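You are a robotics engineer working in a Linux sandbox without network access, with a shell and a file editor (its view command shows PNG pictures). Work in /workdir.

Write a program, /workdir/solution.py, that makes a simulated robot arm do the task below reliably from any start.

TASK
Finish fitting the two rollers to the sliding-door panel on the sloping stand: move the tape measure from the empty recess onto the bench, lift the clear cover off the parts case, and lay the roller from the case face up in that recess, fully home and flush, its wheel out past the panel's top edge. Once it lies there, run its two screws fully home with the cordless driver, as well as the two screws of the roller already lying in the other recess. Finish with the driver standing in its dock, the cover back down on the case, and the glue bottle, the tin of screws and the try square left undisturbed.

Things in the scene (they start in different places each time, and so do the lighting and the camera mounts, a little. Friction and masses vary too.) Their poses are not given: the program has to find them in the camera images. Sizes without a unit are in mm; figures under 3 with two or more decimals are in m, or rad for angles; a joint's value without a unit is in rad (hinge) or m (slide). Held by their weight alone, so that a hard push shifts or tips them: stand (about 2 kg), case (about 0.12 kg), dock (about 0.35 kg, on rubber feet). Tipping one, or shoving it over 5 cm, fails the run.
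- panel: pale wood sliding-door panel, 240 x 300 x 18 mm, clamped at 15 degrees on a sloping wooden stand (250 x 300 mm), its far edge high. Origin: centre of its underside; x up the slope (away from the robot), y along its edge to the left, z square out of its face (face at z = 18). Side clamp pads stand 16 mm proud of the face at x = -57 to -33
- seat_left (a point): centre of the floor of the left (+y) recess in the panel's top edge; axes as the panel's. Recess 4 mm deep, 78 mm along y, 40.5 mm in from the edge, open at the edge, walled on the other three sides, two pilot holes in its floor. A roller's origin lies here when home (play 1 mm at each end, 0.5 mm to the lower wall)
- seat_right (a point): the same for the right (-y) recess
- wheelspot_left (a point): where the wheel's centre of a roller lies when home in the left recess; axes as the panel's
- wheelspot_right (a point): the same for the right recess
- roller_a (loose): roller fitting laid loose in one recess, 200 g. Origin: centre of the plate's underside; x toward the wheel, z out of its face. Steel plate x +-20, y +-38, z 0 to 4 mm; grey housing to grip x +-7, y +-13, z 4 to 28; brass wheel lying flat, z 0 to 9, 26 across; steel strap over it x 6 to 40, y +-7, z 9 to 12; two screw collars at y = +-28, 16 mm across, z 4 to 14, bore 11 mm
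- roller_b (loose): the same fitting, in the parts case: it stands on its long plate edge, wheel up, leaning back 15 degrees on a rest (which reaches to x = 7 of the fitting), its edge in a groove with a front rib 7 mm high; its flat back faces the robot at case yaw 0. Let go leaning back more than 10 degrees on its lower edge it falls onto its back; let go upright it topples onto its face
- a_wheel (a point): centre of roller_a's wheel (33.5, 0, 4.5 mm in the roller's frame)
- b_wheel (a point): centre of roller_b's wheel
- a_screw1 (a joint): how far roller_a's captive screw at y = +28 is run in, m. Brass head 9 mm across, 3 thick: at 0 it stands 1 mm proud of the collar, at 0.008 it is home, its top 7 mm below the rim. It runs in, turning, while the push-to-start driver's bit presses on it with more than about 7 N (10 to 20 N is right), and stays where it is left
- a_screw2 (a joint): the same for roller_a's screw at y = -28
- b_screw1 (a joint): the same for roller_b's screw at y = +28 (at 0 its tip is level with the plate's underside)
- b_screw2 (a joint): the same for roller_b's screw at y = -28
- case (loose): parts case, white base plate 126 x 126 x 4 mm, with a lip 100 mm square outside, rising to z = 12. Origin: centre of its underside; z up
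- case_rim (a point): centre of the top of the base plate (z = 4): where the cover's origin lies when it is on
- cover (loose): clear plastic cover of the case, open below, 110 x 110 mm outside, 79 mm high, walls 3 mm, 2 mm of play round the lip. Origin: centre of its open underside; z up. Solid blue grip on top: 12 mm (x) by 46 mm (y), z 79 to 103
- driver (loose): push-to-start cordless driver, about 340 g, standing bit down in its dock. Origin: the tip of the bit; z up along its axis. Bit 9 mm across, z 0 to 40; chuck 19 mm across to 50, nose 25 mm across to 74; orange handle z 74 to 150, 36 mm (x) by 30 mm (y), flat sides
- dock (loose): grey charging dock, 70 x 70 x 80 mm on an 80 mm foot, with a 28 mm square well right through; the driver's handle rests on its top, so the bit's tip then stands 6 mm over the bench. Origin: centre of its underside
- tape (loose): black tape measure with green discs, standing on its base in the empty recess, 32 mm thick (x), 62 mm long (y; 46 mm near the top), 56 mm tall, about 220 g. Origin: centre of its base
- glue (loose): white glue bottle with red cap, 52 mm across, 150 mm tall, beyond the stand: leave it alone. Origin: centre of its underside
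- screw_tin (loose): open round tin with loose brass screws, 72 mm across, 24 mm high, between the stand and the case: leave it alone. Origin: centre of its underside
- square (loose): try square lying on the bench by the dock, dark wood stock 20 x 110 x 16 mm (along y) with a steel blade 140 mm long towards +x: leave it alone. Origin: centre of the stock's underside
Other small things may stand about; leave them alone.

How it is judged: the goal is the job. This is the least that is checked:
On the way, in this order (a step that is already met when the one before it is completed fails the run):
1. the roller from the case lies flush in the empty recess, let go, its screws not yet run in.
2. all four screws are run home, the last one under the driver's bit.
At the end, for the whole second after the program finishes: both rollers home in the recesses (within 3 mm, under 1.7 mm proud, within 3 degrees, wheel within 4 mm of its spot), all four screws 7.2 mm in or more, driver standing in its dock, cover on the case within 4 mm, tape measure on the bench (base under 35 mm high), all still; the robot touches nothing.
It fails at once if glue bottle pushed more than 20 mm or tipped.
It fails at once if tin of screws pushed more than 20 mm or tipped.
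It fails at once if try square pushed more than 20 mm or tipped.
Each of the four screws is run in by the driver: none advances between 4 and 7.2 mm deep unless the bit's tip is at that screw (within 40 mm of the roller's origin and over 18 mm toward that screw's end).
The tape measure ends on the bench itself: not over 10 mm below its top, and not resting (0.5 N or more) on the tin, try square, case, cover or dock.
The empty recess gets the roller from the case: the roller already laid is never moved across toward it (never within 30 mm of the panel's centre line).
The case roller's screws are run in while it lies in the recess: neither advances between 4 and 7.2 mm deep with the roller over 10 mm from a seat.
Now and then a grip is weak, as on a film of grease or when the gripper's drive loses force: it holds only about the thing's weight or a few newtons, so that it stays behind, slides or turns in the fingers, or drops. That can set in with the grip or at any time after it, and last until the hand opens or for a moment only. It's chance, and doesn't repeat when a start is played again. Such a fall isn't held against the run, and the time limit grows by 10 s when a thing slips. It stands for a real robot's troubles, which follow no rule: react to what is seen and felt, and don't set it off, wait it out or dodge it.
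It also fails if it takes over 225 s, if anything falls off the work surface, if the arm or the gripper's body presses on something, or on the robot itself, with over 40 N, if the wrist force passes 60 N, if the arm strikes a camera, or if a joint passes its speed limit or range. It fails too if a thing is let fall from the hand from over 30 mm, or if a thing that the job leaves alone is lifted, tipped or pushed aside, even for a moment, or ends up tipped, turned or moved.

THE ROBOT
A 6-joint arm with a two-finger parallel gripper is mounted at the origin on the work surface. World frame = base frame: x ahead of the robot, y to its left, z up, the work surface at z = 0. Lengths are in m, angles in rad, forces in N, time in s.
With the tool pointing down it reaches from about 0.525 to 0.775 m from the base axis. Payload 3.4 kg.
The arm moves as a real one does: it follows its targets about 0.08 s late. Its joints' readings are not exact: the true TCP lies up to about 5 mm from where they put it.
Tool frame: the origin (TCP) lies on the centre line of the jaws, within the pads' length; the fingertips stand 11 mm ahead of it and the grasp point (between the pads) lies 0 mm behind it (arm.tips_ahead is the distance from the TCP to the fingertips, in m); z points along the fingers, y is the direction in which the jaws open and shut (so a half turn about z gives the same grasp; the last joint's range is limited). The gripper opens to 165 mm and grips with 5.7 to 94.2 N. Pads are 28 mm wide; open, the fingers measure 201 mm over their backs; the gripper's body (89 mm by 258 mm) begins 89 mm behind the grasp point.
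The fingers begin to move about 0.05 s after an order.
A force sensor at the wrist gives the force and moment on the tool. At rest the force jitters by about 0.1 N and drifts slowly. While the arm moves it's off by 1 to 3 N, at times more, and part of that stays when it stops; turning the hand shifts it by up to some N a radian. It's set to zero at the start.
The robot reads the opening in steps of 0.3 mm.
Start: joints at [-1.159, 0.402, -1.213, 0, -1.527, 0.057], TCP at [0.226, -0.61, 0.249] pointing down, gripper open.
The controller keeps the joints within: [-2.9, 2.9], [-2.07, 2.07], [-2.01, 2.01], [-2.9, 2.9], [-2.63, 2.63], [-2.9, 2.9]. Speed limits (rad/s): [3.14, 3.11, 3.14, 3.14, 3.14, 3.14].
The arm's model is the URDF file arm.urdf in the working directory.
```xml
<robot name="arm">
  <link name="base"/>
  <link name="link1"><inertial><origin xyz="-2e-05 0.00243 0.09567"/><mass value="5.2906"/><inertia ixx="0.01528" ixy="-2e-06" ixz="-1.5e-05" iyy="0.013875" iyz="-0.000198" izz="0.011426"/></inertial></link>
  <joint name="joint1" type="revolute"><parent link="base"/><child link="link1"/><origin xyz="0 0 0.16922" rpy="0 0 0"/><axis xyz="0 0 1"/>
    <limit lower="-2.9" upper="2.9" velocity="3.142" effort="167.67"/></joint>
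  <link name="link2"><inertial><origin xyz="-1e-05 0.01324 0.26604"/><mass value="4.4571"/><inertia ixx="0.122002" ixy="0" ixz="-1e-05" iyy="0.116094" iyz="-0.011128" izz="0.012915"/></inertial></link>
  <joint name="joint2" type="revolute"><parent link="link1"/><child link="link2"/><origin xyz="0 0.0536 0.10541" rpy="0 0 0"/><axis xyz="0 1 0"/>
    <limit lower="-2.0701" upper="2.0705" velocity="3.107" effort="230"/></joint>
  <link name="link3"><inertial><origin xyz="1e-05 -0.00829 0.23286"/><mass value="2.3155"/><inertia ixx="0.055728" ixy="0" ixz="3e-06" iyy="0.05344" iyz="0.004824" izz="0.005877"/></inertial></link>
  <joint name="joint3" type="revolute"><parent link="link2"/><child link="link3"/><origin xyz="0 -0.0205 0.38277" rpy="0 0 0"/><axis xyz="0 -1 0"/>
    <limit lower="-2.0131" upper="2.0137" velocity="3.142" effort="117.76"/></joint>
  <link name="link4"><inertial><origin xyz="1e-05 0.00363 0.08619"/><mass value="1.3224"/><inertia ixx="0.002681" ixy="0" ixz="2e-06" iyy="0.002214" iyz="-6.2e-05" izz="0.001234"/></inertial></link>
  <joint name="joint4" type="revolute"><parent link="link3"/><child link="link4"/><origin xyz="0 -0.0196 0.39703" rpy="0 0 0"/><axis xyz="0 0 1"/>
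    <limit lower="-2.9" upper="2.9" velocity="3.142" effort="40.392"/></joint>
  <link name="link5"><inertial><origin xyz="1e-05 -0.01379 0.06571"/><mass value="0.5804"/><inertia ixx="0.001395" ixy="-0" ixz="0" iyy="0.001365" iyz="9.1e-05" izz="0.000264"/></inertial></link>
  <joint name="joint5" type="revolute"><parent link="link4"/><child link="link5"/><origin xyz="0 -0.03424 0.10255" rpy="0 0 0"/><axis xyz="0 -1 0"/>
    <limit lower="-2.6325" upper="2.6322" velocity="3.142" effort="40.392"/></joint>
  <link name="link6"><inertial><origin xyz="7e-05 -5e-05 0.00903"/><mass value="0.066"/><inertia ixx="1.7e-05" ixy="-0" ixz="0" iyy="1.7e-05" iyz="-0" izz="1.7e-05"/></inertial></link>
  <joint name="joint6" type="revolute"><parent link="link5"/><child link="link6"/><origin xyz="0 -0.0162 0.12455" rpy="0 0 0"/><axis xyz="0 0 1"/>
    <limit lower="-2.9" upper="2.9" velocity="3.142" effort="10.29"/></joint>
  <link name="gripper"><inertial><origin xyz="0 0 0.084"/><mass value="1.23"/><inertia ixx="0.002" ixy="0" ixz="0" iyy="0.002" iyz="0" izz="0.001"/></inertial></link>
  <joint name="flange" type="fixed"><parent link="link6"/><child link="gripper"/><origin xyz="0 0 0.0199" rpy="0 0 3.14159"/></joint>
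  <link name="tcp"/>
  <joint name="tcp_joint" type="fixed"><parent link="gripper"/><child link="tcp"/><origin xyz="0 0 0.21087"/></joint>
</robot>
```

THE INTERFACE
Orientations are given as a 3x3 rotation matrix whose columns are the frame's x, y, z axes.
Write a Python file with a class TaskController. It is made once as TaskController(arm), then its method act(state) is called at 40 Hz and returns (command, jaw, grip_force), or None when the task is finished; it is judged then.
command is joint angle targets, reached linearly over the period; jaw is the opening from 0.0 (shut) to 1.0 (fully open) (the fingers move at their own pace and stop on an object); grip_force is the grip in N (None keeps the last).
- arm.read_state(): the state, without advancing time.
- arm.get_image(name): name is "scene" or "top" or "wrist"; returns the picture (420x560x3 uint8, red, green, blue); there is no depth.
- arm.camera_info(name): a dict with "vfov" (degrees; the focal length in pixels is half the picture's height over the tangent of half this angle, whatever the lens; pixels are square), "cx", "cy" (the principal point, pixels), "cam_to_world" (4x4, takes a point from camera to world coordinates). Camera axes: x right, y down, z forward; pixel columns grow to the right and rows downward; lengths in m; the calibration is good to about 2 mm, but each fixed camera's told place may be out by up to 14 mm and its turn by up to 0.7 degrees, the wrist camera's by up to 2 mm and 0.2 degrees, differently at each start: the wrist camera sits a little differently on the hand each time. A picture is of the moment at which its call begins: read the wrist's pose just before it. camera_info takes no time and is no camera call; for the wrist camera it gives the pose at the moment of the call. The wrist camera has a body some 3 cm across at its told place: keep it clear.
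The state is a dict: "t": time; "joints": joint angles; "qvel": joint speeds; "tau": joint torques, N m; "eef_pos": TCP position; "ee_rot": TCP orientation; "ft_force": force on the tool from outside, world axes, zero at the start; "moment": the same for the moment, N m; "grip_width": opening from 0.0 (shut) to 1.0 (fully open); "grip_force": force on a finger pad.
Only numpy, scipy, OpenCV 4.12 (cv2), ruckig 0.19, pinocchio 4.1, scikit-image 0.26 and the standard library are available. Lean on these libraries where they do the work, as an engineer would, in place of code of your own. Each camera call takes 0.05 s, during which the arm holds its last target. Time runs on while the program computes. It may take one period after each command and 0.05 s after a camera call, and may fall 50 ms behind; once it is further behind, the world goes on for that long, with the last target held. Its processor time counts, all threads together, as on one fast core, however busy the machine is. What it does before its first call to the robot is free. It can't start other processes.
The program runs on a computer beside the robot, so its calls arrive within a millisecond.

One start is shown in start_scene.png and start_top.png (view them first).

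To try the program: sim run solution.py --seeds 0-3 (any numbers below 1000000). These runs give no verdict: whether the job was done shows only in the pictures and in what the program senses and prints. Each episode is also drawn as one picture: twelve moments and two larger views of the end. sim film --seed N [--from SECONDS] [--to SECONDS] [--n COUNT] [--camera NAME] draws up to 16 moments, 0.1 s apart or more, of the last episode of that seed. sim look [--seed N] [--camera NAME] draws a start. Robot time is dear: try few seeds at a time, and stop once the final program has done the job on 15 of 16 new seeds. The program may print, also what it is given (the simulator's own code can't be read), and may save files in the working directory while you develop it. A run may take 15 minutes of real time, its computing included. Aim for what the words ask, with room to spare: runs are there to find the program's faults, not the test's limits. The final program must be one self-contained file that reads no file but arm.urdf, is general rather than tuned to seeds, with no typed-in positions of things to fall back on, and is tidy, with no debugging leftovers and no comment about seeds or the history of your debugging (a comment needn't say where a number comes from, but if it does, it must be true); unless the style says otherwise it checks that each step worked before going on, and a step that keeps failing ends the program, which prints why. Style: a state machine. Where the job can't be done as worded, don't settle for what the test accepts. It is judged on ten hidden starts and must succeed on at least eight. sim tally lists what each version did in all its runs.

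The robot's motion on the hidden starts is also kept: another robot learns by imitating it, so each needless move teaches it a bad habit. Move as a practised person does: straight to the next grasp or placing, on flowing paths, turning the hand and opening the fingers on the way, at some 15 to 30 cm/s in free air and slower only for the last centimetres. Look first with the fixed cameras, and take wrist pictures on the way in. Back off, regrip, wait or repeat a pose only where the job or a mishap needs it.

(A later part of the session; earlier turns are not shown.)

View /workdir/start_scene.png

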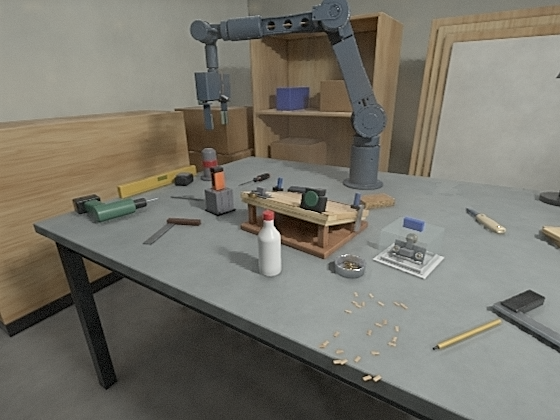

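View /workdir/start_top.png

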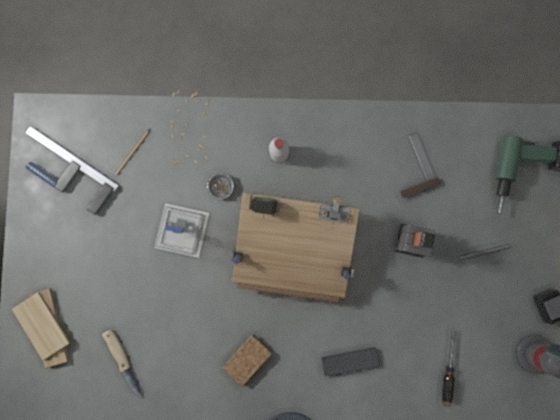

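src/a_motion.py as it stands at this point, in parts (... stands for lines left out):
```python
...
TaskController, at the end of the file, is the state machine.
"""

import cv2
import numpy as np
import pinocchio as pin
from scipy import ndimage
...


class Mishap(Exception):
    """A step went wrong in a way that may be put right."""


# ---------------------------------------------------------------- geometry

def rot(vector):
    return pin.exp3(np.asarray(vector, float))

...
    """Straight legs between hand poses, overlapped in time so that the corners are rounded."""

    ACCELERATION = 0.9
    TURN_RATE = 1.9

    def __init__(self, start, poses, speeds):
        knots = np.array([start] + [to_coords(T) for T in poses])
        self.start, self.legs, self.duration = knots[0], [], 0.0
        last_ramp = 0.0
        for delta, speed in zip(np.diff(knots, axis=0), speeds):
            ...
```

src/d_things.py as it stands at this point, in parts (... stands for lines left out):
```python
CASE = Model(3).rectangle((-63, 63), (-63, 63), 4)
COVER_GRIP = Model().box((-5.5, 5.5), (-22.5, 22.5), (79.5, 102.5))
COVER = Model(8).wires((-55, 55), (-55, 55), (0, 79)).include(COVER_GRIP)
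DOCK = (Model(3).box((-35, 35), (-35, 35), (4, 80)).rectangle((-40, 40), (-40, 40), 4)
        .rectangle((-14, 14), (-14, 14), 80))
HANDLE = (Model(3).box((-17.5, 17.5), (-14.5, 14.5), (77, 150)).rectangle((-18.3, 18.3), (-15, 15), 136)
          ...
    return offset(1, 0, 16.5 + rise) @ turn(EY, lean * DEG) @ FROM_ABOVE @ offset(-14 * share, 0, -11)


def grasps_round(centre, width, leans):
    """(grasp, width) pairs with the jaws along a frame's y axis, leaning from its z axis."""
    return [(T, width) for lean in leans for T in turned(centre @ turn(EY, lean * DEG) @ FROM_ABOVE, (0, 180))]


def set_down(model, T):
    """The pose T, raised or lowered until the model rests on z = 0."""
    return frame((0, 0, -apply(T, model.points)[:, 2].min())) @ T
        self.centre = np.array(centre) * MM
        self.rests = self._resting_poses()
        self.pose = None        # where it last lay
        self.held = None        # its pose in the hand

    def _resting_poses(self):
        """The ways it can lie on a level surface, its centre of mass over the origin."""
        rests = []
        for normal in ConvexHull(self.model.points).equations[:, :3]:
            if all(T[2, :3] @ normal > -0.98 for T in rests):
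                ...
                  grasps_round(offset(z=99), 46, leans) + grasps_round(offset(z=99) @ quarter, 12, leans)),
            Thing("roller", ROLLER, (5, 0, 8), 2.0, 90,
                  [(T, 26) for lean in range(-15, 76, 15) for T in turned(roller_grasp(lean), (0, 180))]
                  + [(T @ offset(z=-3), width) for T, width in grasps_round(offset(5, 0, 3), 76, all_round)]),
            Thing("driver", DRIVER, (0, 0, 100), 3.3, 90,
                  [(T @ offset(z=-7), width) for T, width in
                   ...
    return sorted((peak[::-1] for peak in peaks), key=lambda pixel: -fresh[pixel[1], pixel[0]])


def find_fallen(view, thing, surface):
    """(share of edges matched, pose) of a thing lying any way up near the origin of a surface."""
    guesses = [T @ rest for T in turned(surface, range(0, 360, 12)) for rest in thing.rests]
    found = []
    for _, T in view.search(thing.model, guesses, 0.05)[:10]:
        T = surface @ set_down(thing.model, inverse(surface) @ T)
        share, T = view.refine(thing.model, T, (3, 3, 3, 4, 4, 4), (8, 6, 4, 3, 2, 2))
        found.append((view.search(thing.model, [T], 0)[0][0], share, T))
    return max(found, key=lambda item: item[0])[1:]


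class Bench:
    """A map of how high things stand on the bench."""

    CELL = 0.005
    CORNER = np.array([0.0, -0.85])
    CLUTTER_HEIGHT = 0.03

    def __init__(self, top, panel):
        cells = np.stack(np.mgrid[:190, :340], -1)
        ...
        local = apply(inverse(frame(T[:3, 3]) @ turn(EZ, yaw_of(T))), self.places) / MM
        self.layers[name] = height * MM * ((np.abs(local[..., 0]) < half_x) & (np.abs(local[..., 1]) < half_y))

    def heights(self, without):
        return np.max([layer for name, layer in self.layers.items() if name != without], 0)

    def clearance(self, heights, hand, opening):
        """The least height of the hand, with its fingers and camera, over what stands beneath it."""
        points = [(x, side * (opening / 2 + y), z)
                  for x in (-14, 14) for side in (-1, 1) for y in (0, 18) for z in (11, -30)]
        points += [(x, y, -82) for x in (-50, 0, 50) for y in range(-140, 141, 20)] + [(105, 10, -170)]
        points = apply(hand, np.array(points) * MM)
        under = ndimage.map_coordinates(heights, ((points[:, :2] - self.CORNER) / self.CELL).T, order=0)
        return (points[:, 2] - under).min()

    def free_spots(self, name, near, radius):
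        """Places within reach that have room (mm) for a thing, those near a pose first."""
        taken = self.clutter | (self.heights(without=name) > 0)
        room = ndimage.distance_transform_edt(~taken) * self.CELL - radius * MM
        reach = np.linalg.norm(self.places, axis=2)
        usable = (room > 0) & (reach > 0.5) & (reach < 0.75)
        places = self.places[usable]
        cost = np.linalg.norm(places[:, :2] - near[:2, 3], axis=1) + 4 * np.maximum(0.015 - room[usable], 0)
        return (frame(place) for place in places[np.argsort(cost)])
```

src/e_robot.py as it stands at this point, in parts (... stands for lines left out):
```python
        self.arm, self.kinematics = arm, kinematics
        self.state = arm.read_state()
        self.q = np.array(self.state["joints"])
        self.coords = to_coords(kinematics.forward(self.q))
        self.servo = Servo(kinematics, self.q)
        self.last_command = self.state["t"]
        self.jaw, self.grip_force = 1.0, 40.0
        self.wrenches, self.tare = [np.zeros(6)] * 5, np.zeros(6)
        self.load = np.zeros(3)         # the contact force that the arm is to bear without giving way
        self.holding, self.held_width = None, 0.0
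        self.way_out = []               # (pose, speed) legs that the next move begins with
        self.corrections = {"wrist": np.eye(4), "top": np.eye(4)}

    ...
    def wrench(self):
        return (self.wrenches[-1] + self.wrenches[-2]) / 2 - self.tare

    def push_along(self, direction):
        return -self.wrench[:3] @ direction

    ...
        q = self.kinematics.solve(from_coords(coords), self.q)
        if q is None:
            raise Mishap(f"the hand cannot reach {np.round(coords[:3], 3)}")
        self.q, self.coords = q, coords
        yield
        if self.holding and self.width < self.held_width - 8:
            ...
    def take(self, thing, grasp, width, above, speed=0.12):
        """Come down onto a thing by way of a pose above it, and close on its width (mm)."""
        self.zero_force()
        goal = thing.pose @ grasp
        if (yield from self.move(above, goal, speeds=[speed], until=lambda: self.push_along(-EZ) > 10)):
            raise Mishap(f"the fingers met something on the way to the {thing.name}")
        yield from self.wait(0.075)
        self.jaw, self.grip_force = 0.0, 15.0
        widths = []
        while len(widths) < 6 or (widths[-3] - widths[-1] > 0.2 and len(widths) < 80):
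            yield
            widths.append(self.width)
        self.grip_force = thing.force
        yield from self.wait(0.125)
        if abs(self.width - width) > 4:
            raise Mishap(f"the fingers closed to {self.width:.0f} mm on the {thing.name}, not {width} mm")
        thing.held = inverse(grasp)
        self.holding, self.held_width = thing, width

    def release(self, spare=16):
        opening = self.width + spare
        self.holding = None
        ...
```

```bash
cd /workdir; cat > ed.py <<'E'
class Ed:
    def __init__(s,f): s.f='src/'+f; s.s=open(s.f).read()
    def r(s,a,b):
        assert s.s.count(a)==1,(s.s.count(a),a); s.s=s.s.replace(a,b); return s
    def between(s,a,b,new):
        i=s.s.index(a); j=s.s.index(b,i) if b else len(s.s); s.s=s.s[:i]+new+s.s[j:]; return s
    def w(s): open(s.f,'w').write(s.s)
E
python3 - <<'E'
from ed import Ed
Ed('a_motion.py').r('''may be put right."""
''','''may be put right."""


class WeakGrip(Mishap):
    """The fingers lost their force before the thing had left its place."""
''').w()
e=Ed('d_things.py').r("box((-35, 35), (-35, 35), (4, 80))","box((-34.8, 34.8), (-34.8, 34.8), (4, 80))")
e.between("def grasps_round","def set_down",'''def grasps_round(centre, width, leans, back=0):
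    """(grasp, width) pairs with the jaws along a frame's y axis, leaning from its z axis."""
    return [(T, width) for lean in leans
            for T in turned(centre @ turn(EY, lean * DEG) @ offset(z=back) @ FROM_ABOVE, (0, 180))]


''')
e.between("                  + [(T @ offset(z=-3)","\n\n# ----",'''                  + grasps_round(offset(5, 0, 3), 76, all_round, 3)
                  + grasps_round(offset(0, 33, 3) @ quarter, 40, all_round)
                  + grasps_round(offset(0, -33, 3) @ quarter, 40, all_round)),
            Thing("driver", DRIVER, (0, 0, 100), 3.3, 90,
                  grasps_round(offset(z=105), 30, leans, 9) + grasps_round(offset(z=105) @ quarter, 36, leans, 9)))
''')
e.r('''        self.held = None        # its pose in the hand
''','''        self.held = None        # its pose in the hand

    def outline(self):
        return apply(self.pose, self.model.points)
''')
e.between("    def heights(self","    def clearance",'''    def heights(self, without):
        return np.max([layer for name, layer in self.layers.items() if name != without], 0)

    def taken(self, without):
        return self.clutter | (self.heights(without) > 0)

    def under(self, layer, points):
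        return ndimage.map_coordinates(layer, ((points[:, :2] - self.CORNER) / self.CELL).T, order=0)

''').between("        under = ndimage","\n    def free_spots","        return (points[:, 2] - self.under(heights, points)).min()\n")
e.r('''        taken = self.clutter | (self.heights(without=name) > 0)
        room = ndimage.distance_transform_edt(~taken)''','''        room = ndimage.distance_transform_edt(~self.taken(without=name))''').r("    CLUTTER_HEIGHT = 0.03\n","")
e.r("        return (frame(place) for place in places[np.argsort(cost)])","        return places[np.argsort(cost)]").w()

e=Ed('e_robot.py')
e.r("        self.holding, self.held_width = None, 0.0\n","        self.holding, self.held_width, self.taken_at = None, 0.0, np.eye(4)\n")
e.r("        self.coords = to_coords(kinematics.forward(self.q))\n","        self.coords, self.stride = to_coords(kinematics.forward(self.q)), np.zeros(6)\n")
e.r("    def push_along",'''    @property
    def grip_is_weak(self):
        return self.state["grip_force"] < self.grip_force / 2

    @property
    def carried(self):
        """How far (mm) the hand has gone across, and up, since it last closed."""
        gone = (self.state["eef_pos"] - self.taken_at[:3, 3]) / MM
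        return np.linalg.norm(gone[:2]), gone[2]

    def push_along''')
e.between("        self.q, self.coords = q, coords","    def touch",'''        self.q, self.coords, self.stride = q, coords, coords - self.coords
        yield
        thing = self.holding
        if thing and self.width < self.held_width - 8:
            self.holding = None
            yield from self.brake()
            raise Mishap(f"the {thing.name} slipped out of the fingers")
        if thing and self.grip_is_weak and max(self.carried) < 6 and self.stride[2] > 0:
            self.holding = None
            raise WeakGrip(f"the grip on the {thing.name} has gone weak")

    def brake(self):
        stride = self.stride
        for share in (0.8, 0.6, 0.4, 0.2):
            yield from self.step(self.coords + share * stride)

    def move(self, *poses, speeds=(), until=None):
        """Go through the poses, the last legs at the given speeds; True if stopped by until()."""
        legs = self.way_out + list(zip(poses, [self.FAST] * (len(poses) - len(speeds)) + list(speeds)))
        self.way_out = []
        path = Path(self.coords, legs)
        t, pace = 0.0, 1.0
        while t < path.duration:
            t += pace * PERIOD
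            before = self.q
            yield from self.step(path.at(t))
            pace = min(1.0, 1.1 * pace, pace * JOINT_SPEED * PERIOD / (np.abs(self.q - before).max() + 1e-9))
            if until and until():
                return True
            if t > 0.4 and np.linalg.norm(self.state["ft_force"]) > 30:
                yield from self.step(self.coords - 4 * self.stride)
                raise Mishap("the hand ran into something")
        return False

''')
e.r('''> 10)):
''','''> 10)):
            yield from self.step(self.coords - 4 * self.stride)
''')
e.r("        goal = thing.pose @ grasp\n","        goal = self.taken_at = thing.pose @ grasp\n        self.held_width = width\n")
e.r('''        yield from self.wait(0.075)
''','''        yield from self.wait(0.075)
        thing.held = inverse(grasp)
        yield from self.close_on(thing)

    def close_on(self, thing):
''')
e.between("        if abs(self.width - width) > 4","    def release",'''        if abs(self.width - self.held_width) > 4:
            raise Mishap(f"the fingers closed to {self.width:.0f} mm on the {thing.name}, not {self.held_width} mm")
        self.holding = thing

''').w()
Ed('a_motion.py').between("    def __init__(self, start, poses","        self.start,",'''    def __init__(self, start, legs):
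        knots, speeds = [start], []
        for T, speed in legs:
            end = to_coords(T)
            middle = (knots[-1] + end) / 2
            if np.linalg.norm(middle[:2]) < self.INNER_REACH and np.linalg.norm((end - middle)[:2]) > 0.2:
                middle[:2] *= self.INNER_REACH / np.linalg.norm(middle[:2])
                knots.append(middle)
                speeds.append(speed)
            knots.append(end)
            speeds.append(speed)
''').r("    TURN_RATE = 1.9\n","    TURN_RATE = 1.9\n    INNER_REACH = 0.48      # long legs bend round the base at this distance\n").w()

e=Ed('f_task.py')
e.r("        self.busy_with = None\n","        self.busy_with = None\n        self.retake = None          # the state that takes that thing from where it last lay\n")
e.between("                try:\n                    state = yield","            self.say(\"the job",'''                way_out = self.robot.way_out
                try:
                    state = yield from state()
                except WeakGrip as mishap:
                    self.note_setback(state.__name__, mishap)
                    self.interrupted, state = (state, way_out), self.grip_again
                except Mishap as mishap:
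                    self.note_setback(state.__name__, mishap)
                    state = self.recover
''').r("        self.setbacks = {}\n","        self.interrupted = None\n        self.setbacks = {}\n").r("        return self.setbacks[step]\n","")
e.between("    def choose_spot","        if share < 0.3:",'''    def has_room(self, hand, opening, heights, least=1.5):
        """Whether the hand can get to a pose, and least mm clear of everything beneath it."""
        return (hand[2, 2] < -np.cos(63 * DEG) and self.bench.clearance(heights, hand, opening) > least * MM
                and all(self.kinematics.margin(T) > 0.15 for T in (hand, hand @ offset(z=-35), at_height(hand, 220))))

    def choose_spot(self, thing, near, radius, grasp):
        heights = self.bench.heights(without=thing.name)
        for place in self.bench.free_spots(thing.name, near, radius):
            for T in turned(frame(place) @ turn(EZ, yaw_of(self.case)), (0, 30, 60)):
                if self.has_room(T @ grasp, 80, heights, least=12):
                    return T
        raise Failure(f"there is no free place on the bench for the {thing.name}")

    def see_in_hand(self, view, thing, sideways, pitch):
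        """Measure how a thing lies between the fingers, where it may have slid or turned."""
        hand = self.robot.hand
        across = np.abs(thing.held[1, :3]) > 0.7
        share, T = view.refine(thing.model, hand @ thing.held,
                               np.r_[np.where(across, sideways, 1.2), np.where(across, pitch, sideways / 2)],
                               (6, 4, 3, 2, 2))
        if share < 0.5:
            guesses = [hand @ offset(z=slide) @ turn(EY, angle * DEG) @ thing.held
                       for angle in range(-64, 65, 4) for slide in (-12, 0, 12, 24)]
            fits = [view.refine(thing.model, guess, np.r_[np.where(across, 0.5, 4), np.where(across, 4, 0.2)])
                    for _, guess in view.search(thing.model, guesses, 10 * MM)[:6]]
            share, T = max([(share + 0.05, T)] + fits, key=lambda item: item[0])
''')
e.r("        robot, goal = self.robot, spot @ inverse(thing.held)\n","        robot, spot = self.robot, frame(self.case[2, 3] * EZ) @ spot\n        goal = spot @ inverse(thing.held)\n")
e.r('''        self.tape.pose = fit(view, "tape measure", TAPE, turned(self.seat(self.side), (-6, -3, 0, 3, 6)), 15,
                             (3, 3, 0, 0, 0, 2), least=0.25)
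''','''        self.see_tape(view, least=0.25)
''')
e.r('''    def take_tape(self):
        self.busy_with = self.tape
''','''    def see_tape(self, view, least):
        guesses = turned(self.seat(self.side), (-6, -3, 0, 3, 6))
        self.tape.pose = fit(view, "tape measure", TAPE, guesses, 15, (3, 3, 0, 0, 0, 2), least)

    def look_at_tape(self):
        self.robot.open_to(90)
        yield from self.robot.move(self.seat(self.side) @ offset(-20, 0, 120) @ FROM_ABOVE)
        self.see_tape(self.robot.look(), least=0.42)
        return self.take_tape

    def take_tape(self):
        self.busy_with = self.tape
''').r("        self.robot.open_to(90)\n        yield from self.robot.take","        yield from self.robot.take")
e.r("        yield from self.robot.take(self.tape,","        self.retake = self.look_at_tape\n        yield from self.robot.take(self.tape,")
e.r('''        yield from robot.take(cover, COVER_GRASP, 46, offset(z=35) @ grasp)
        self.bench''','''        self.retake = self.uncover_case
        yield from robot.take(cover, COVER_GRASP, 46, offset(z=35) @ grasp)
        self.bench''')
e.r('''        yield from robot.take(cover, COVER_GRASP, 46, offset(z=35) @ grasp)
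        robot.way''','''        self.retake = self.fetch_cover
        yield from robot.take(cover, COVER_GRASP, 46, offset(z=35) @ grasp)
        robot.way''')
e.r("        yield from robot.take(roller,","        self.retake = self.take_roller\n        yield from robot.take(roller,")
e.r("        yield from robot.take(driver,","        self.retake = self.take_driver\n        yield from robot.take(driver,")
e.r("8, (0.5, 3, 3, 1, 1, 0))","8, (1, 3, 3, 1, 1, 0), least=0.5)").r("4, (2, 2, 0, 0, 0, 1))","4, (2, 2, 0, 0, 0, 1), 0.5)").r("10, (2, 2, 0, 0, 0, 2))","12, (2, 2, 0, 0, 0, 2), 0.5)")
e.r("        yield from robot.move(offset(z=35) @ ends[0] @ grasp, ends[0] @ grasp)\n","        yield from robot.move(ends[0] @ grasp)\n").r("offset(10, 0, 80) @ roller.pose","offset(10, 0, 95) @ roller.pose")
e.r("roller, (1, 0.5, 1, 0.2, 2, 0.2))","roller, sideways=0.5, pitch=2)")
e.between("            if not -30 < np.arctan2","                return self.lay","""            lean = np.arctan2(-roller.held[2, 0], -roller.held[2, 2]) / DEG
            if not -20 < lean < 60 or self.kinematics.margin(hand_for(2.5, 0, 0)) < 0.15:
""")
e.r('''        roller.pose = seat
''','''        roller.pose, self.retake = seat, None
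''')
e.between("        self.see_in_hand(view, driver, (1.5, 0, 1, 0, 0.3","            return self.dock_driver",'''        self.see_in_hand(view, driver, sideways=0, pitch=0.3)
        if robot.grip_is_weak or np.linalg.norm(seen_from(inverse(DRIVER_GRASP), driver.held)) > 8:
            self.note_setback("holding the driver", "the driver is not firm in the fingers")
''')
e.between("        if stopped is None:\n","        self.say(f\"DEV met",'''        if self.head_level is None:
            self.head_level = met
        if stopped is None:
            self.note_setback("holding the driver", "the driver slides in the fingers")
            return self.dock_driver
        travel = stopped - min(met, self.head_level)
''').r("travel < needed","travel < 4.5")
e.r("min(pushes[-10:]) > 12 and","min(pushes[-8:]) > 12 and").r("(-pushes[-1] * (met is not None)","(-min(pushes[-1], 11) * (met is not None)")
e.r("        self.see_in_hand(view, driver, (1.5, 0, 1, 0, 0.5, 0))\n        self.dock = fit(view, \"dock\", DOCK, [self.dock], 8, (3, 3, 0, 0, 0, 2))\n",
'''        self.see_in_hand(view, driver, sideways=0, pitch=0.5)
        with contextlib.suppress(Mishap):       # the driver may hide the dock
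            self.dock = fit(view, "dock", DOCK, [self.dock], 12, (3, 3, 0, 0, 0, 2), least=0.55)
''')
e.r("        robot, driver = self.robot, self.driver\n        upright = turn(EZ, yaw_of(driver.pose) - yaw_of(self.dock))\n","        robot, driver = self.robot, self.driver\n        upright = turn(EZ, yaw_of(self.spots[driver]) - yaw_of(self.dock))\n")
e.r("        grasp = driver.pose @ DRIVER_GRASP\n","        self.spots[driver] = driver.pose\n        grasp = driver.pose @ DRIVER_GRASP\n")
e.r("        driver.pose = self.dock @ DRIVER_IN_DOCK @ upright\n","        driver.pose = facing_out(self.dock @ DRIVER_IN_DOCK @ upright)\n")
e.r("# thing: its place on the bench","# thing: where it is to be put down")
e.r('''        cover.pose = self.case @ COVER_ON_CASE
        yield''','''        cover.pose, self.retake = self.case @ COVER_ON_CASE, None
        yield''')
e.between("    def recover(self)",None,'''    def grip_again(self):
        robot = self.robot
        yield from robot.move(robot.taken_at)
        yield from robot.release()
        yield from robot.wait(0.1)
        yield from robot.close_on(self.busy_with)
        state, robot.way_out = self.interrupted
        return state

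    def recover(self):
        """Get clear; go on with a thing that is still in the hand, or else look for it."""
        robot, thing = self.robot, self.busy_with
        retake, self.retake = self.retake, None
        robot.way_out = [(offset(z=25) @ robot.target, 0.1)]
        if robot.holding:
            robot.way_out.append((overhead(robot.target), robot.FAST))
            return self.carry_on(thing)
        yield from robot.release(spare=max(robot.held_width - robot.width, 0) + 16)
        if retake and robot.carried[0] < 25:
            return retake
        robot.way_out.append((overhead(robot.target), robot.FAST))
        return self.find_thing

    def carry_on(self, thing):
        return {self.tape: self.park_tape, self.cover: self.park_cover,
                self.roller: self.lay_roller_down, self.driver: self.dock_driver}[thing]

    def surface_under(self, pixel):
        """The panel's face, the case's floor or the bench, where a top picture shows a fallen thing."""
        x, y, _ = apply(inverse(self.panel), self.top.onto_plane(pixel, self.panel @ offset(z=15))) / MM
        if -240 < x < 10 and abs(y) < 150:
            return self.panel @ offset(x, y)
        height = 80 if self.busy_with is self.cover else 20
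        spot = at_height(frame(self.top.onto_plane(pixel, offset(z=height))), self.case[2, 3] / MM)
        return spot @ offset(z=8) if np.abs(seen_from(self.case, spot)).max() < 60 else spot

    def find_thing(self):
        """With the arm back where it started, the top picture differs only by what has moved."""
        robot, thing = self.robot, self.busy_with
        robot.open_to(150)
        yield from robot.move(self.home)
        others = [other.outline() for other in (self.tape, self.cover, self.roller, self.driver) if other is not thing]
        pixels = new_outlines(self.top, robot.look("top"), others)
        surfaces = [T for T in map(self.surface_under, pixels) if 0.3 < T[0, 3] < 0.9][:2]
        surfaces.append(self.surface_under(self.top.project(apply(thing.pose, thing.centre))))
        sightings = []
        for surface in surfaces:
            outward = turn(EZ, np.arctan2(surface[1, 3], surface[0, 3]))
            yield from robot.move(overhead(frame(surface[:3, 3]) @ outward @ FROM_ABOVE, 205))
            sightings.append(find_fallen(robot.look(), thing, surface))
            self.say(f"DEV {surface[:3, 3].round(3)} {sightings[-1][0]:.2f}")
            if sightings[-1][0] > 0.55:
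                break
        share, pose = max(sightings, key=lambda item: item[0])
        if share < 0.4:
            raise Failure(f"the {thing.name} cannot be found")
        thing.pose = pose
        return self.after_finding(thing)

    def after_finding(self, thing):
        """A thing that has come to lie well enough is not picked up again."""
        upright = thing.pose[2, 2] > np.cos(6 * DEG)
        in_the_open = not self.bench.under(self.bench.taken(without=thing.name), thing.outline()).any()
        if thing is self.tape and in_the_open and thing.pose[2, 3] < 25 * MM:
            self.bench.put(thing.name, thing.pose @ frame(thing.centre), 38, 38, 56)
            return self.uncover_case
        if thing is self.cover and upright and not self.screws:
            thing.pose = facing_out(thing.pose)
            return self.fetch_cover
        if thing is self.driver and upright and np.linalg.norm(seen_from(self.dock @ DRIVER_IN_DOCK, thing.pose)) < 12:
            thing.pose = facing_out(frame(apply(self.dock, DRIVER_IN_DOCK[:3, 3]), thing.pose[:3, :3]))
            return self.take_driver if self.screws else self.fetch_cover
        return self.pick_up

    def roller_rests(self, pitches):
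        """Poses on the bench in which to let the roller go: flat, or tilted by a pitch (degrees)."""
        places = self.bench.free_spots(self.roller.name, self.robot.hand, 55)[:360:60]
        return [set_down(ROLLER, T @ turn(EY, pitch * DEG)) for pitch in pitches for place in places
                for T in turned(frame(place) @ turn(EZ, np.arctan2(place[1], place[0])), range(-120, 121, 30))]

    def destinations(self, thing):
        """Groups of (poses, grasps, next state) for a fallen thing, the most useful first."""
        if thing is self.tape:
            poses = [T @ rest for rest in thing.rests if rest[2, 3] < 25 * MM
                     for T in turned(self.spots[thing], range(0, 360, 45))]
        elif thing is self.cover:
            poses = turned(self.spots[thing], (0, 180, 90, -90))
        elif thing is self.driver:
            poses = turned(self.dock @ DRIVER_IN_DOCK, range(0, 360, 30))
        else:
            yield [self.seat(self.side)], [grasp for grasp in thing.grasps if grasp[1] == 26], self.seat_roller
            for pitch in (0, -25, -50, 30, -118):       # one that lies on its face is turned over in stages
                if pitch == 0 or thing.pose[2, 2] < np.cos((abs(pitch) + 15) * DEG):
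                    yield self.roller_rests([pitch]), thing.grasps, self.park_roller
            return
        yield poses, thing.grasps, self.carry_on(thing)

    def pick_up(self):
        """Take a fallen thing with the most upright grasp that also has room where it is to go."""
        robot, thing = self.robot, self.busy_with
        heights = self.bench.heights(without=thing.name)

        def awkwardness(hand):
            return hand[2, 2] ** -2 + 0.05 * abs(to_coords(hand)[5])

        for poses, grasps, next_state in self.destinations(thing):
            options = [(awkwardness(thing.pose @ grasp) + awkwardness(pose @ grasp), grasp, width, pose)
                       for grasp, width in grasps if self.has_room(thing.pose @ grasp, width + 18, heights)
                       for pose in poses if (pose @ grasp)[2, 2] < 0]
            for _, grasp, width, pose in sorted(options, key=lambda option: option[0]):
                if self.has_room(pose @ grasp, width + 18, heights):
                    goal, self.spots[thing] = thing.pose @ grasp, pose
                    above = goal @ offset(z=-35)
                    robot.open_to(width + 18)
                    yield from robot.move(at_height(goal, 205), offset(z=15) @ above)
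                    yield from robot.wait(0.1)
                    yield from robot.take(thing, grasp, width, above, speed=0.06)
                    robot.way_out = [(offset(z=20) @ goal, 0.1), (at_height(goal, 220), robot.FAST)]
                    return next_state
        raise Failure(f"the {thing.name} lies where the hand cannot take it")

    def lay_roller_down(self):
        """Find a place for a roller that cannot be seated the way it is held."""
        heights = self.bench.heights(without=self.roller.name)
        for pose in self.roller_rests((0, -25, 30, -50)):
            if self.has_room(pose @ inverse(self.roller.held), self.robot.width + 18, heights):
                self.spots[self.roller] = pose
                yield from self.robot.move(overhead(self.robot.target))
                return self.park_roller
        raise Failure("there is no place to lay the roller down")

    def park_roller(self):
        robot, roller = self.robot, self.roller
        yield from self.put_on_bench(roller, self.spots[roller], 220)
        surface = at_height(frame(apply(roller.pose, roller.centre)), self.case[2, 3] / MM)
        share, pose = yield from self.inspect(roller, surface)
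        if share < 0.4:
            raise Mishap("the roller is not seen where it was let go")
        roller.pose = pose
        return self.pick_up
''')
e.between("            outward = turn(EZ","            self.say(f\"DEV {surface","            sightings.append((yield from self.inspect(thing, surface)))\n")
e.r("        robot.open_to(150)\n","").r("    def find_thing(self):",'''    def inspect(self, thing, surface):
        outward = turn(EZ, np.arctan2(surface[1, 3], surface[0, 3]))
        self.robot.open_to(150)
        yield from self.robot.move(overhead(frame(surface[:3, 3]) @ outward @ FROM_ABOVE, 205))
        return find_fallen(self.robot.look(), thing, surface)

    def find_thing(self):''')
e.r('''        yield from self.put_on_bench(self.cover, self.spots[self.cover], 200)
''','''        yield from self.put_on_bench(self.cover, self.spots[self.cover], 200)
        self.cover.pose = facing_out(self.cover.pose)
''')
e.r("class TaskController:",'''def overhead(hand, height=250):
    """The hand pointing straight down, well within reach, about above where it is."""
    c = to_coords(hand)
    reach = np.linalg.norm(c[:2])
    return from_coords(np.r_[c[:2] * np.clip(reach, 0.48, 0.74) / reach, height * MM, 0, 0, 0.9 * c[5]])


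def facing_out(T):
    """An upright pose for a thing that looks the same after a half turn."""
    return frame(T[:3, 3]) @ turn(EZ, wrap(2 * yaw_of(T)) / 2)


class TaskController:''').w()
Ed('a_motion.py').r("import cv2\n","import contextlib\n\nimport cv2\n").w()
Ed('d_things.py').between("def find_fallen","class Bench",'''def find_fallen(view, thing, surface):
    """(share of edges matched, pose) of a thing that is where it was, or lies any way up on a surface."""
    model = thing.model
    guesses = [T for _, T in view.search(model, turned(thing.pose, range(-24, 25, 8)), 0.01)[:1]]
    fallen = [T @ rest for T in turned(surface, range(0, 360, 12)) for rest in thing.rests]
    guesses += [surface @ set_down(model, inverse(surface) @ T) for _, T in view.search(model, fallen, 0.05)[:10]]
    fits = [view.refine(model, T, (3, 3, 3, 4, 4, 4), (8, 6, 4, 3, 2, 2)) for T in guesses]
    return max(fits, key=lambda item: view.search(model, [item[1]], 0)[0][0])


''').w()
E
cat >> src/z_dev.py <<'E'

# forced drops, for testing only: drops.txt holds "key state delay" lines
_B1=TaskController
class TaskController(_B1):
    def act(s,st):
        if not hasattr(s,'drops'):
            s.drops=[l.split()[1:] for l in open('drops.txt') if l.split() and l.split()[0]==s.key]; s.until=-1
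        out=_B1.act(s,st)
        if out and s.drops:
            t0=[t for t,m in s.msgs if m==s.drops[0][0]]
            if t0 and st['t']>t0[-1]+float(s.drops[0][1]) and t0[-1]>s.until and s.robot.holding:
                s.until=st['t']+.2; s.w=st['grip_width']+.03; print('FORCED DROP',s.drops.pop(0),st['eef_pos'].round(3))
        if out and st['t']<s.until: out=(out[0],s.w,out[2])
        return out
E
cat > drops.txt <<'E'
E
sh mk.sh; python3 -c "
from solution import *
from viz import *
for t in carried_things(): print(t.name,len(t.grasps),[show(r) for r in t.rests])"; time sim run dev.py --seeds 5-10
```

```text
tape measure 96 ['[26.   0.  14.3] [  0. -90.   0.]', '[ 0.  23.  45.3] [118.   0.   0.]', '[  0. -26.  30.] [-90.   0.   0.]', '[  0.  -23.   45.3] [-118.    0.    0.]', '[-26.    0.   14.3] [-0. 90.  0.]', '[ 0.  0. 56.] [180.   0.   0.]', '[ 0. 26. 30.] [90.  0.  0.]', '[0. 0. 0.] [0. 0. 0.]']
cover 36 ['[ 0.  30.5 96.2] [144.1   0.    0. ]', '[52.  0. 55.] [  0. -90.   0.]', '[ 0. 52. 55.] [90.  0.  0.]', '[22.3  0.  95. ] [180.  -25.4 180. ]', '[  0. -52.  55.] [-90.   0.   0.]', '[0. 0. 0.] [0. 0. 0.]', '[-52.   0.  55.] [-0. 90.  0.]', '[-22.3   0.   95. ] [180.   25.4 180. ]', '[  0.    0.  102.5] [180.   0.   0.]', '[  0.  -30.5  96.2] [-144.1    0.     0. ]']
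roller 158 ['[-5.3  0.   0.8] [0.  2.2 0. ]', '[ 1.5  8.4 30.3] [145.6 -23.7 -68.2]', '[-4.7  4.8 30.8] [148.2  -1.9  -6.7]', '[-4.7 -4.8 30.8] [-148.2   -1.9    6.7]', '[ 1.5 -8.4 30.3] [-145.6  -23.7   68.2]', '[ 9.4  0.  19.5] [180.  -61.6 180. ]', '[-4.2 -0.8 30.1] [149.3  27.   82.5]', '[ 1.   0.  28.2] [180.   25.9 180. ]', '[-4.2  0.8 30.1] [-149.3   27.   -82.5]', '[-5.  0. 28.] [180.   0.   0.]', '[-8.   0.2 46.2] [90.  85.5 85.5]']
driver 36 ['[78.1 62.5 22.7] [ 90.  -51.3 -51.3]', '[100.   -1.4  16.6] [-46.4 -88.9  45.6]', '[ -0.9 100.   14. ] [89.5  0.5  0.5]', '[  -0.9 -100.    14. ] [-89.5   0.5  -0.5]', '[-99.5   9.7  17.9] [82.9 84.4 77.3]', '[-78.1  62.5  22.7] [90.  51.3 51.3]', '[-78.1 -62.5  22.7] [-90.   51.3 -51.3]', '[ 78.1 -62.5  22.7] [-90.  -51.3  51.3]', '[  0.   0. 150.] [180.   0.   0.]']
seed 5: ran (79.42 s, 0.22 s of it while the program computed)
  peaks (forces smoothed over 0.04 s; joint_speed as a share of its limit): {'wrist_N': 41.46, 'joint_speed': 0.65}
  printed:
    key 518578
       0.0 s  survey
       2.8 s  take_tape
       4.4 s  park_tape
       8.3 s  uncover_case
      10.9 s  park_cover
      13.5 s  take_roller
      17.3 s  seat_roller
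      22.8 s  DEV floor -0.8 wall -0.6480131523788741
      22.9 s  check_roller
      24.2 s    the roller lies -0.5, 0.3 mm and 0.5 degrees from its seat
      24.2 s  take_driver
      26.6 s  drive_screw
      29.2 s    the driver is not firm in the fingers
      29.2 s  dock_driver
      32.0 s    the driver catches 30 mm above its rest
      32.8 s    the driver catches 30 mm above its rest
      33.8 s  DEV dock 8.396579104982592
      33.9 s  take_driver
      36.3 s  drive_screw
      38.9 s    the driver is not firm in the fingers
      38.9 s  dock_driver
      42.0 s    the driver catches 16 mm above its rest
      42.8 s    the driver catches 28 mm above its rest
      44.4 s  DEV dock -5.093876763509045
      44.5 s  take_driver
      46.9 s  drive_screw
      52.7 s  DEV met 6.7 stop 14.1 F [-2.8 -1.7 20.6] held [ 0.  -0.  -1.3]
      52.7 s    screw 1 ran 7.5 mm to its stop
      52.7 s  drive_screw
      56.9 s  DEV met 7.9 stop 14.7 F [-2.4  1.2 20. ] held [-0.3 -0.  -2.2]
      56.9 s    screw 2 ran 6.8 mm to its stop
      56.9 s  drive_screw
      61.9 s  DEV met 6.7 stop 14.9 F [-3.8  1.9 21.2] held [-0.2 -0.  -2.8]
      61.9 s    screw 3 ran 8.3 mm to its stop
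      61.9 s  drive_screw
      66.3 s  DEV met 7.1 stop 15.4 F [-2.4  1.5 21.7] held [-0.3 -0.  -3.4]
      66.3 s    screw 4 ran 8.3 mm to its stop
      66.3 s  dock_driver
      69.4 s  DEV dock -3.7315107902816114
      69.6 s  fetch_cover
      74.6 s  close_case
      78.0 s    the cover lies 0.7, -0.6 mm from the case's centre
      78.0 s  DEV 0.4270158830259191
      78.0 s  the job is done
seed 6: ran (96.17 s, 1.62 s of it while the program computed)
  peaks (forces smoothed over 0.04 s; joint_speed as a share of its limit): {'wrist_N': 18.67, 'joint_speed': 0.66}
  printed:
    key 542207
       0.0 s  survey
       2.7 s  take_tape
       4.3 s  park_tape
       7.5 s  uncover_case
      10.2 s  park_cover
      12.5 s  take_roller
      16.3 s  seat_roller
      16.4 s    the grip on the roller has gone weak
      16.4 s  grip_again
      17.2 s  seat_roller
      22.8 s  DEV floor -0.9 wall -1.0103801869961309
      22.9 s  check_roller
      24.2 s    the roller lies -0.9, 0.6 mm and 1.1 degrees from its seat
      24.2 s  take_driver
      26.6 s  drive_screw
      32.2 s  DEV met 1.7 stop 9.4 F [-0.5 -2.6 21.5] held [-0.1 -0.  -0.6]
      32.2 s    screw 1 ran 7.7 mm to its stop
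      32.2 s  drive_screw
      35.9 s  DEV met 2.9 stop 9.4 F [-0.5 -0.4 22. ] held [ 0.2 -0.  -0.8]
      35.9 s    screw 2 ran 6.6 mm to its stop
      35.9 s  drive_screw
      39.9 s  DEV met 1.4 stop 9.7 F [-1.6  3.7 22. ] held [ 0.1 -0.  -1. ]
      39.9 s    screw 3 ran 8.3 mm to its stop
      39.9 s  drive_screw
      43.4 s  DEV met 1.3 stop 9.5 F [-1.1  3.2 17.3] held [ 0.1 -0.  -1. ]
      43.4 s    screw 4 ran 8.3 mm to its stop
      43.4 s  dock_driver
      46.4 s  DEV dock -2.362087050674838
      46.6 s  fetch_cover
      51.7 s  close_case
      54.6 s    the cover lies -6.1, -0.2 mm from the case's centre
      54.6 s  DEV 7.783151096169324
      54.6 s    the cover is not down on the case
      54.6 s  recover
      54.8 s  find_thing
      63.0 s  DEV [0.55  0.306 0.007] 0.73
      63.0 s  fetch_cover
      65.4 s  close_case
      68.0 s    the cover lies -4.8, -0.0 mm from the case's centre
      68.0 s  DEV 5.097102364856457
      68.0 s    the cover is not down on the case
      68.0 s  recover
      68.2 s  find_thing
      76.4 s  DEV [0.547 0.306 0.007] 0.73
      76.4 s  fetch_cover
      78.7 s  close_case
      81.3 s    the cover lies 8.8, 0.3 mm from the case's centre
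      81.3 s  DEV 3.138080931390369
      81.3 s    the cover is not down on the case
      81.3 s  recover
      81.5 s  find_thing
      89.2 s  DEV [ 0.464  0.152 -0.001] 0.69
      89.2 s  fetch_cover
      91.8 s  close_case
      94.7 s    the cover lies 0.6, 0.4 mm from the case's centre
      94.7 s  DEV -2.008498102969991
      94.7 s  the job is done
seed 7: ran (67.18 s, 1.23 s of it while the program computed)
  peaks (forces smoothed over 0.04 s; joint_speed as a share of its limit): {'wrist_N': 22.79, 'joint_speed': 0.67}
  printed:
    key 499255
       0.0 s  survey
       3.0 s  take_tape
       4.6 s  park_tape
       7.7 s  uncover_case
      10.3 s  park_cover
      12.9 s  take_roller
      16.6 s  seat_roller
      21.7 s  DEV floor 0.4 wall 0.5789061935791174
      21.9 s  check_roller
      23.3 s    the roller lies -0.6, -1.1 mm and 0.6 degrees from its seat
      23.3 s  take_driver
      26.4 s  drive_screw
      31.9 s  DEV met 1.2 stop 9.5 F [-0.8 -2.1 21.8] held [ 0.4 -0.  -0.6]
      31.9 s    screw 1 ran 8.3 mm to its stop
      31.9 s  drive_screw
      35.5 s  DEV met 2.1 stop 10.2 F [-0.2 -0.6 15.1] held [ 0.2 -0.  -1.7]
      35.5 s    screw 2 ran 8.2 mm to its stop
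      35.5 s  drive_screw
      39.7 s  DEV met 3.4 stop 11.2 F [-1.1  1.8 21.6] held [ 0.1 -0.  -2.6]
      39.7 s    screw 3 ran 7.8 mm to its stop
      39.7 s  drive_screw
      43.3 s  DEV met 5.2 stop 11.6 F [-1.1  2.8 15.8] held [-0.1 -0.  -3.3]
      43.3 s    screw 4 ran 6.4 mm to its stop
      43.3 s  dock_driver
      45.8 s    the driver catches 42 mm above its rest
      46.4 s    the driver catches 41 mm above its rest
      46.9 s    the driver catches 41 mm above its rest
      47.5 s    the driver catches 41 mm above its rest
      48.0 s    the driver catches 41 mm above its rest
      48.3 s    the driver does not go into the dock
      48.3 s  recover
      48.3 s  dock_driver
      50.9 s  DEV dock 14.62454835920926
      51.1 s  fetch_cover
      52.0 s    the hand cannot reach [ 0.515 -0.251  0.202]
      52.0 s  recover
      52.2 s  find_thing
      56.6 s  DEV [ 0.361 -0.233 -0.002] 0.37
      60.1 s  DEV [ 0.484  0.478 -0.002] 0.67
      60.1 s  fetch_cover
      62.4 s  close_case
      65.7 s    the cover lies 0.3, -0.3 mm from the case's centre
      65.7 s  DEV 0.6246903007430527
      65.7 s  the job is done
seed 8: ran (57.28 s, 0.1 s of it while the program computed)
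  peaks (forces smoothed over 0.04 s; joint_speed as a share of its limit): {'wrist_N': 19.82, 'joint_speed': 0.65}
  printed:
    key 540400
       0.0 s  survey
       2.9 s  take_tape
       4.5 s  park_tape
       7.5 s  uncover_case
      10.1 s  park_cover
      12.7 s  take_roller
      16.5 s  seat_roller
      20.1 s    the roller stands 6.9 mm proud
      22.4 s  DEV floor -0.9 wall 0.006459004352913808
      22.6 s  check_roller
      23.8 s    the roller lies -1.5, 0.8 mm and 1.1 degrees from its seat
      23.8 s  take_driver
      27.0 s  drive_screw
      32.6 s  DEV met 1.2 stop 9.5 F [-0.6 -3.5 22.3] held [ 0.2 -0.  -1.4]
      32.6 s    screw 1 ran 8.3 mm to its stop
      32.6 s  drive_screw
      36.2 s  DEV met 1.6 stop 9.7 F [-0.2  1.7 14.2] held [ 0.2 -0.  -1.9]
      36.2 s    screw 2 ran 8.1 mm to its stop
      36.2 s  drive_screw
      40.2 s  DEV met 4.0 stop 10.4 F [-0.6  3.1 22.5] held [ 0.1 -0.  -2.4]
      40.2 s    screw 3 ran 6.4 mm to its stop
      40.2 s  drive_screw
      44.0 s  DEV met 4.0 stop 10.8 F [-0.1  4.1 22.7] held [-0. -0. -3.]
      44.0 s    screw 4 ran 6.9 mm to its stop
      44.0 s  dock_driver
      47.2 s  DEV dock -3.42074063571679
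      47.4 s  fetch_cover
      52.5 s  close_case
      55.8 s    the cover lies 0.1, -0.5 mm from the case's centre
      55.8 s  DEV 0.5426499501348797
      55.8 s  the job is done
seed 9: ran (65.86 s, 0.16 s of it while the program computed)
  peaks (forces smoothed over 0.04 s; joint_speed as a share of its limit): {'wrist_N': 18.46, 'joint_speed': 0.65}
  printed:
    key 524055
       0.0 s  survey
       3.0 s  take_tape
       4.5 s  park_tape
       7.8 s  uncover_case
      10.3 s  park_cover
      13.0 s  take_roller
      16.8 s  seat_roller
      22.4 s  DEV floor -1.7 wall -0.8048865298850657
      22.5 s  check_roller
      23.7 s    the roller lies -0.4, -1.1 mm and 1.0 degrees from its seat
      23.7 s  take_driver
      26.6 s  drive_screw
      29.1 s    the driver is not firm in the fingers
      29.1 s  dock_driver
      32.1 s  DEV dock 12.608728117247585
      32.3 s  take_driver
      34.6 s  drive_screw
      40.2 s  DEV met 5.1 stop 13.3 F [-2.3 -3.3 14.1] held [-0.1 -0.  -0.7]
      40.2 s    screw 1 ran 8.1 mm to its stop
      40.2 s  drive_screw
      44.5 s  DEV met 5.7 stop 14.0 F [-1.6  1.9 21.8] held [-0.2 -0.  -1.6]
      44.5 s    screw 2 ran 8.3 mm to its stop
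      44.5 s  drive_screw
      48.8 s  DEV met 6.7 stop 14.1 F [-1.4  3.1 15. ] held [-0.2 -0.  -2.2]
      48.8 s    screw 3 ran 7.4 mm to its stop
      48.8 s  drive_screw
      53.1 s  DEV met 7.3 stop 14.4 F [-1.1  1.5 21.2] held [-0.3 -0.  -2.7]
      53.1 s    screw 4 ran 7.1 mm to its stop
      53.1 s  dock_driver
      56.0 s  DEV dock -3.2734686206431496
      56.2 s  fetch_cover
      61.2 s  close_case
      64.5 s    the cover lies 0.3, -0.9 mm from the case's centre
      64.5 s  DEV 0.5382725180778508
      64.5 s  the job is done
seed 10: ran (56.73 s)
  peaks (forces smoothed over 0.04 s; joint_speed as a share of its limit): {'wrist_N': 18.32, 'joint_speed': 0.69}
  printed:
    key 546037
       0.0 s  survey
       2.9 s  take_tape
       4.5 s  park_tape
       7.3 s  uncover_case
       9.9 s  park_cover
      10.0 s    the grip on the cover has gone weak
      10.0 s  grip_again
      10.8 s  park_cover
      13.4 s  take_roller
      17.2 s  seat_roller
      22.5 s  DEV floor -0.0 wall 0.2416038497615586
      22.6 s  check_roller
      23.9 s    the roller lies -0.6, -0.8 mm and 0.8 degrees from its seat
      23.9 s  take_driver
      26.9 s  drive_screw
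      32.2 s  DEV met -0.8 stop 7.5 F [-0.6 -1.1 21.1] held [0.6 0.  1.9]
      32.2 s    screw 1 ran 8.3 mm to its stop
      32.2 s  drive_screw
      35.7 s  DEV met -2.0 stop 6.1 F [ 1.  -4.6 13.7] held [0.9 0.  3. ]
      35.7 s    screw 2 ran 8.1 mm to its stop
      35.7 s  drive_screw
      39.0 s  DEV met -1.5 stop 5.1 F [ 0.2 -0.1 14.5] held [1.  0.  3.6]
      39.0 s    screw 3 ran 6.6 mm to its stop
      39.0 s  drive_screw
      41.1 s  DEV met -2.4 stop -1.7 F [-2.7  2.7 18. ] held [1.  0.  3.8]
      41.1 s    screw 4 stopped after 0.8 mm
      41.1 s  drive_screw
      44.0 s  DEV met -1.8 stop 4.7 F [ 0.3  2.  21. ] held [1.2 0.  3.9]
      44.0 s    screw 4 ran 7.1 mm to its stop
      44.0 s  dock_driver
      46.7 s  DEV dock 3.58129400081493
      46.9 s  fetch_cover
      52.0 s  close_case
      55.4 s    the cover lies 0.4, 0.6 mm from the case's centre
      55.4 s  DEV 0.3536463461408651
      55.4 s  the job is done
seed 5 drawn, picture: /workdir/pics/film_41_5.png
seed 6 drawn, picture: /workdir/pics/film_41_6.png
seed 7 drawn, picture: /workdir/pics/film_41_7.png
seed 8 drawn, picture: /workdir/pics/film_41_8.png
seed 9 drawn, picture: /workdir/pics/film_41_9.png
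seed 10 drawn, picture: /workdir/pics/film_41_10.png
6 run
<sys>:0: UserWarning: Gimbal lock detected. Setting third angle to zero since it is not possible to uniquely determine all angles.

real	10m1.414s
user	0m0.081s
sys	0m0.020s
```

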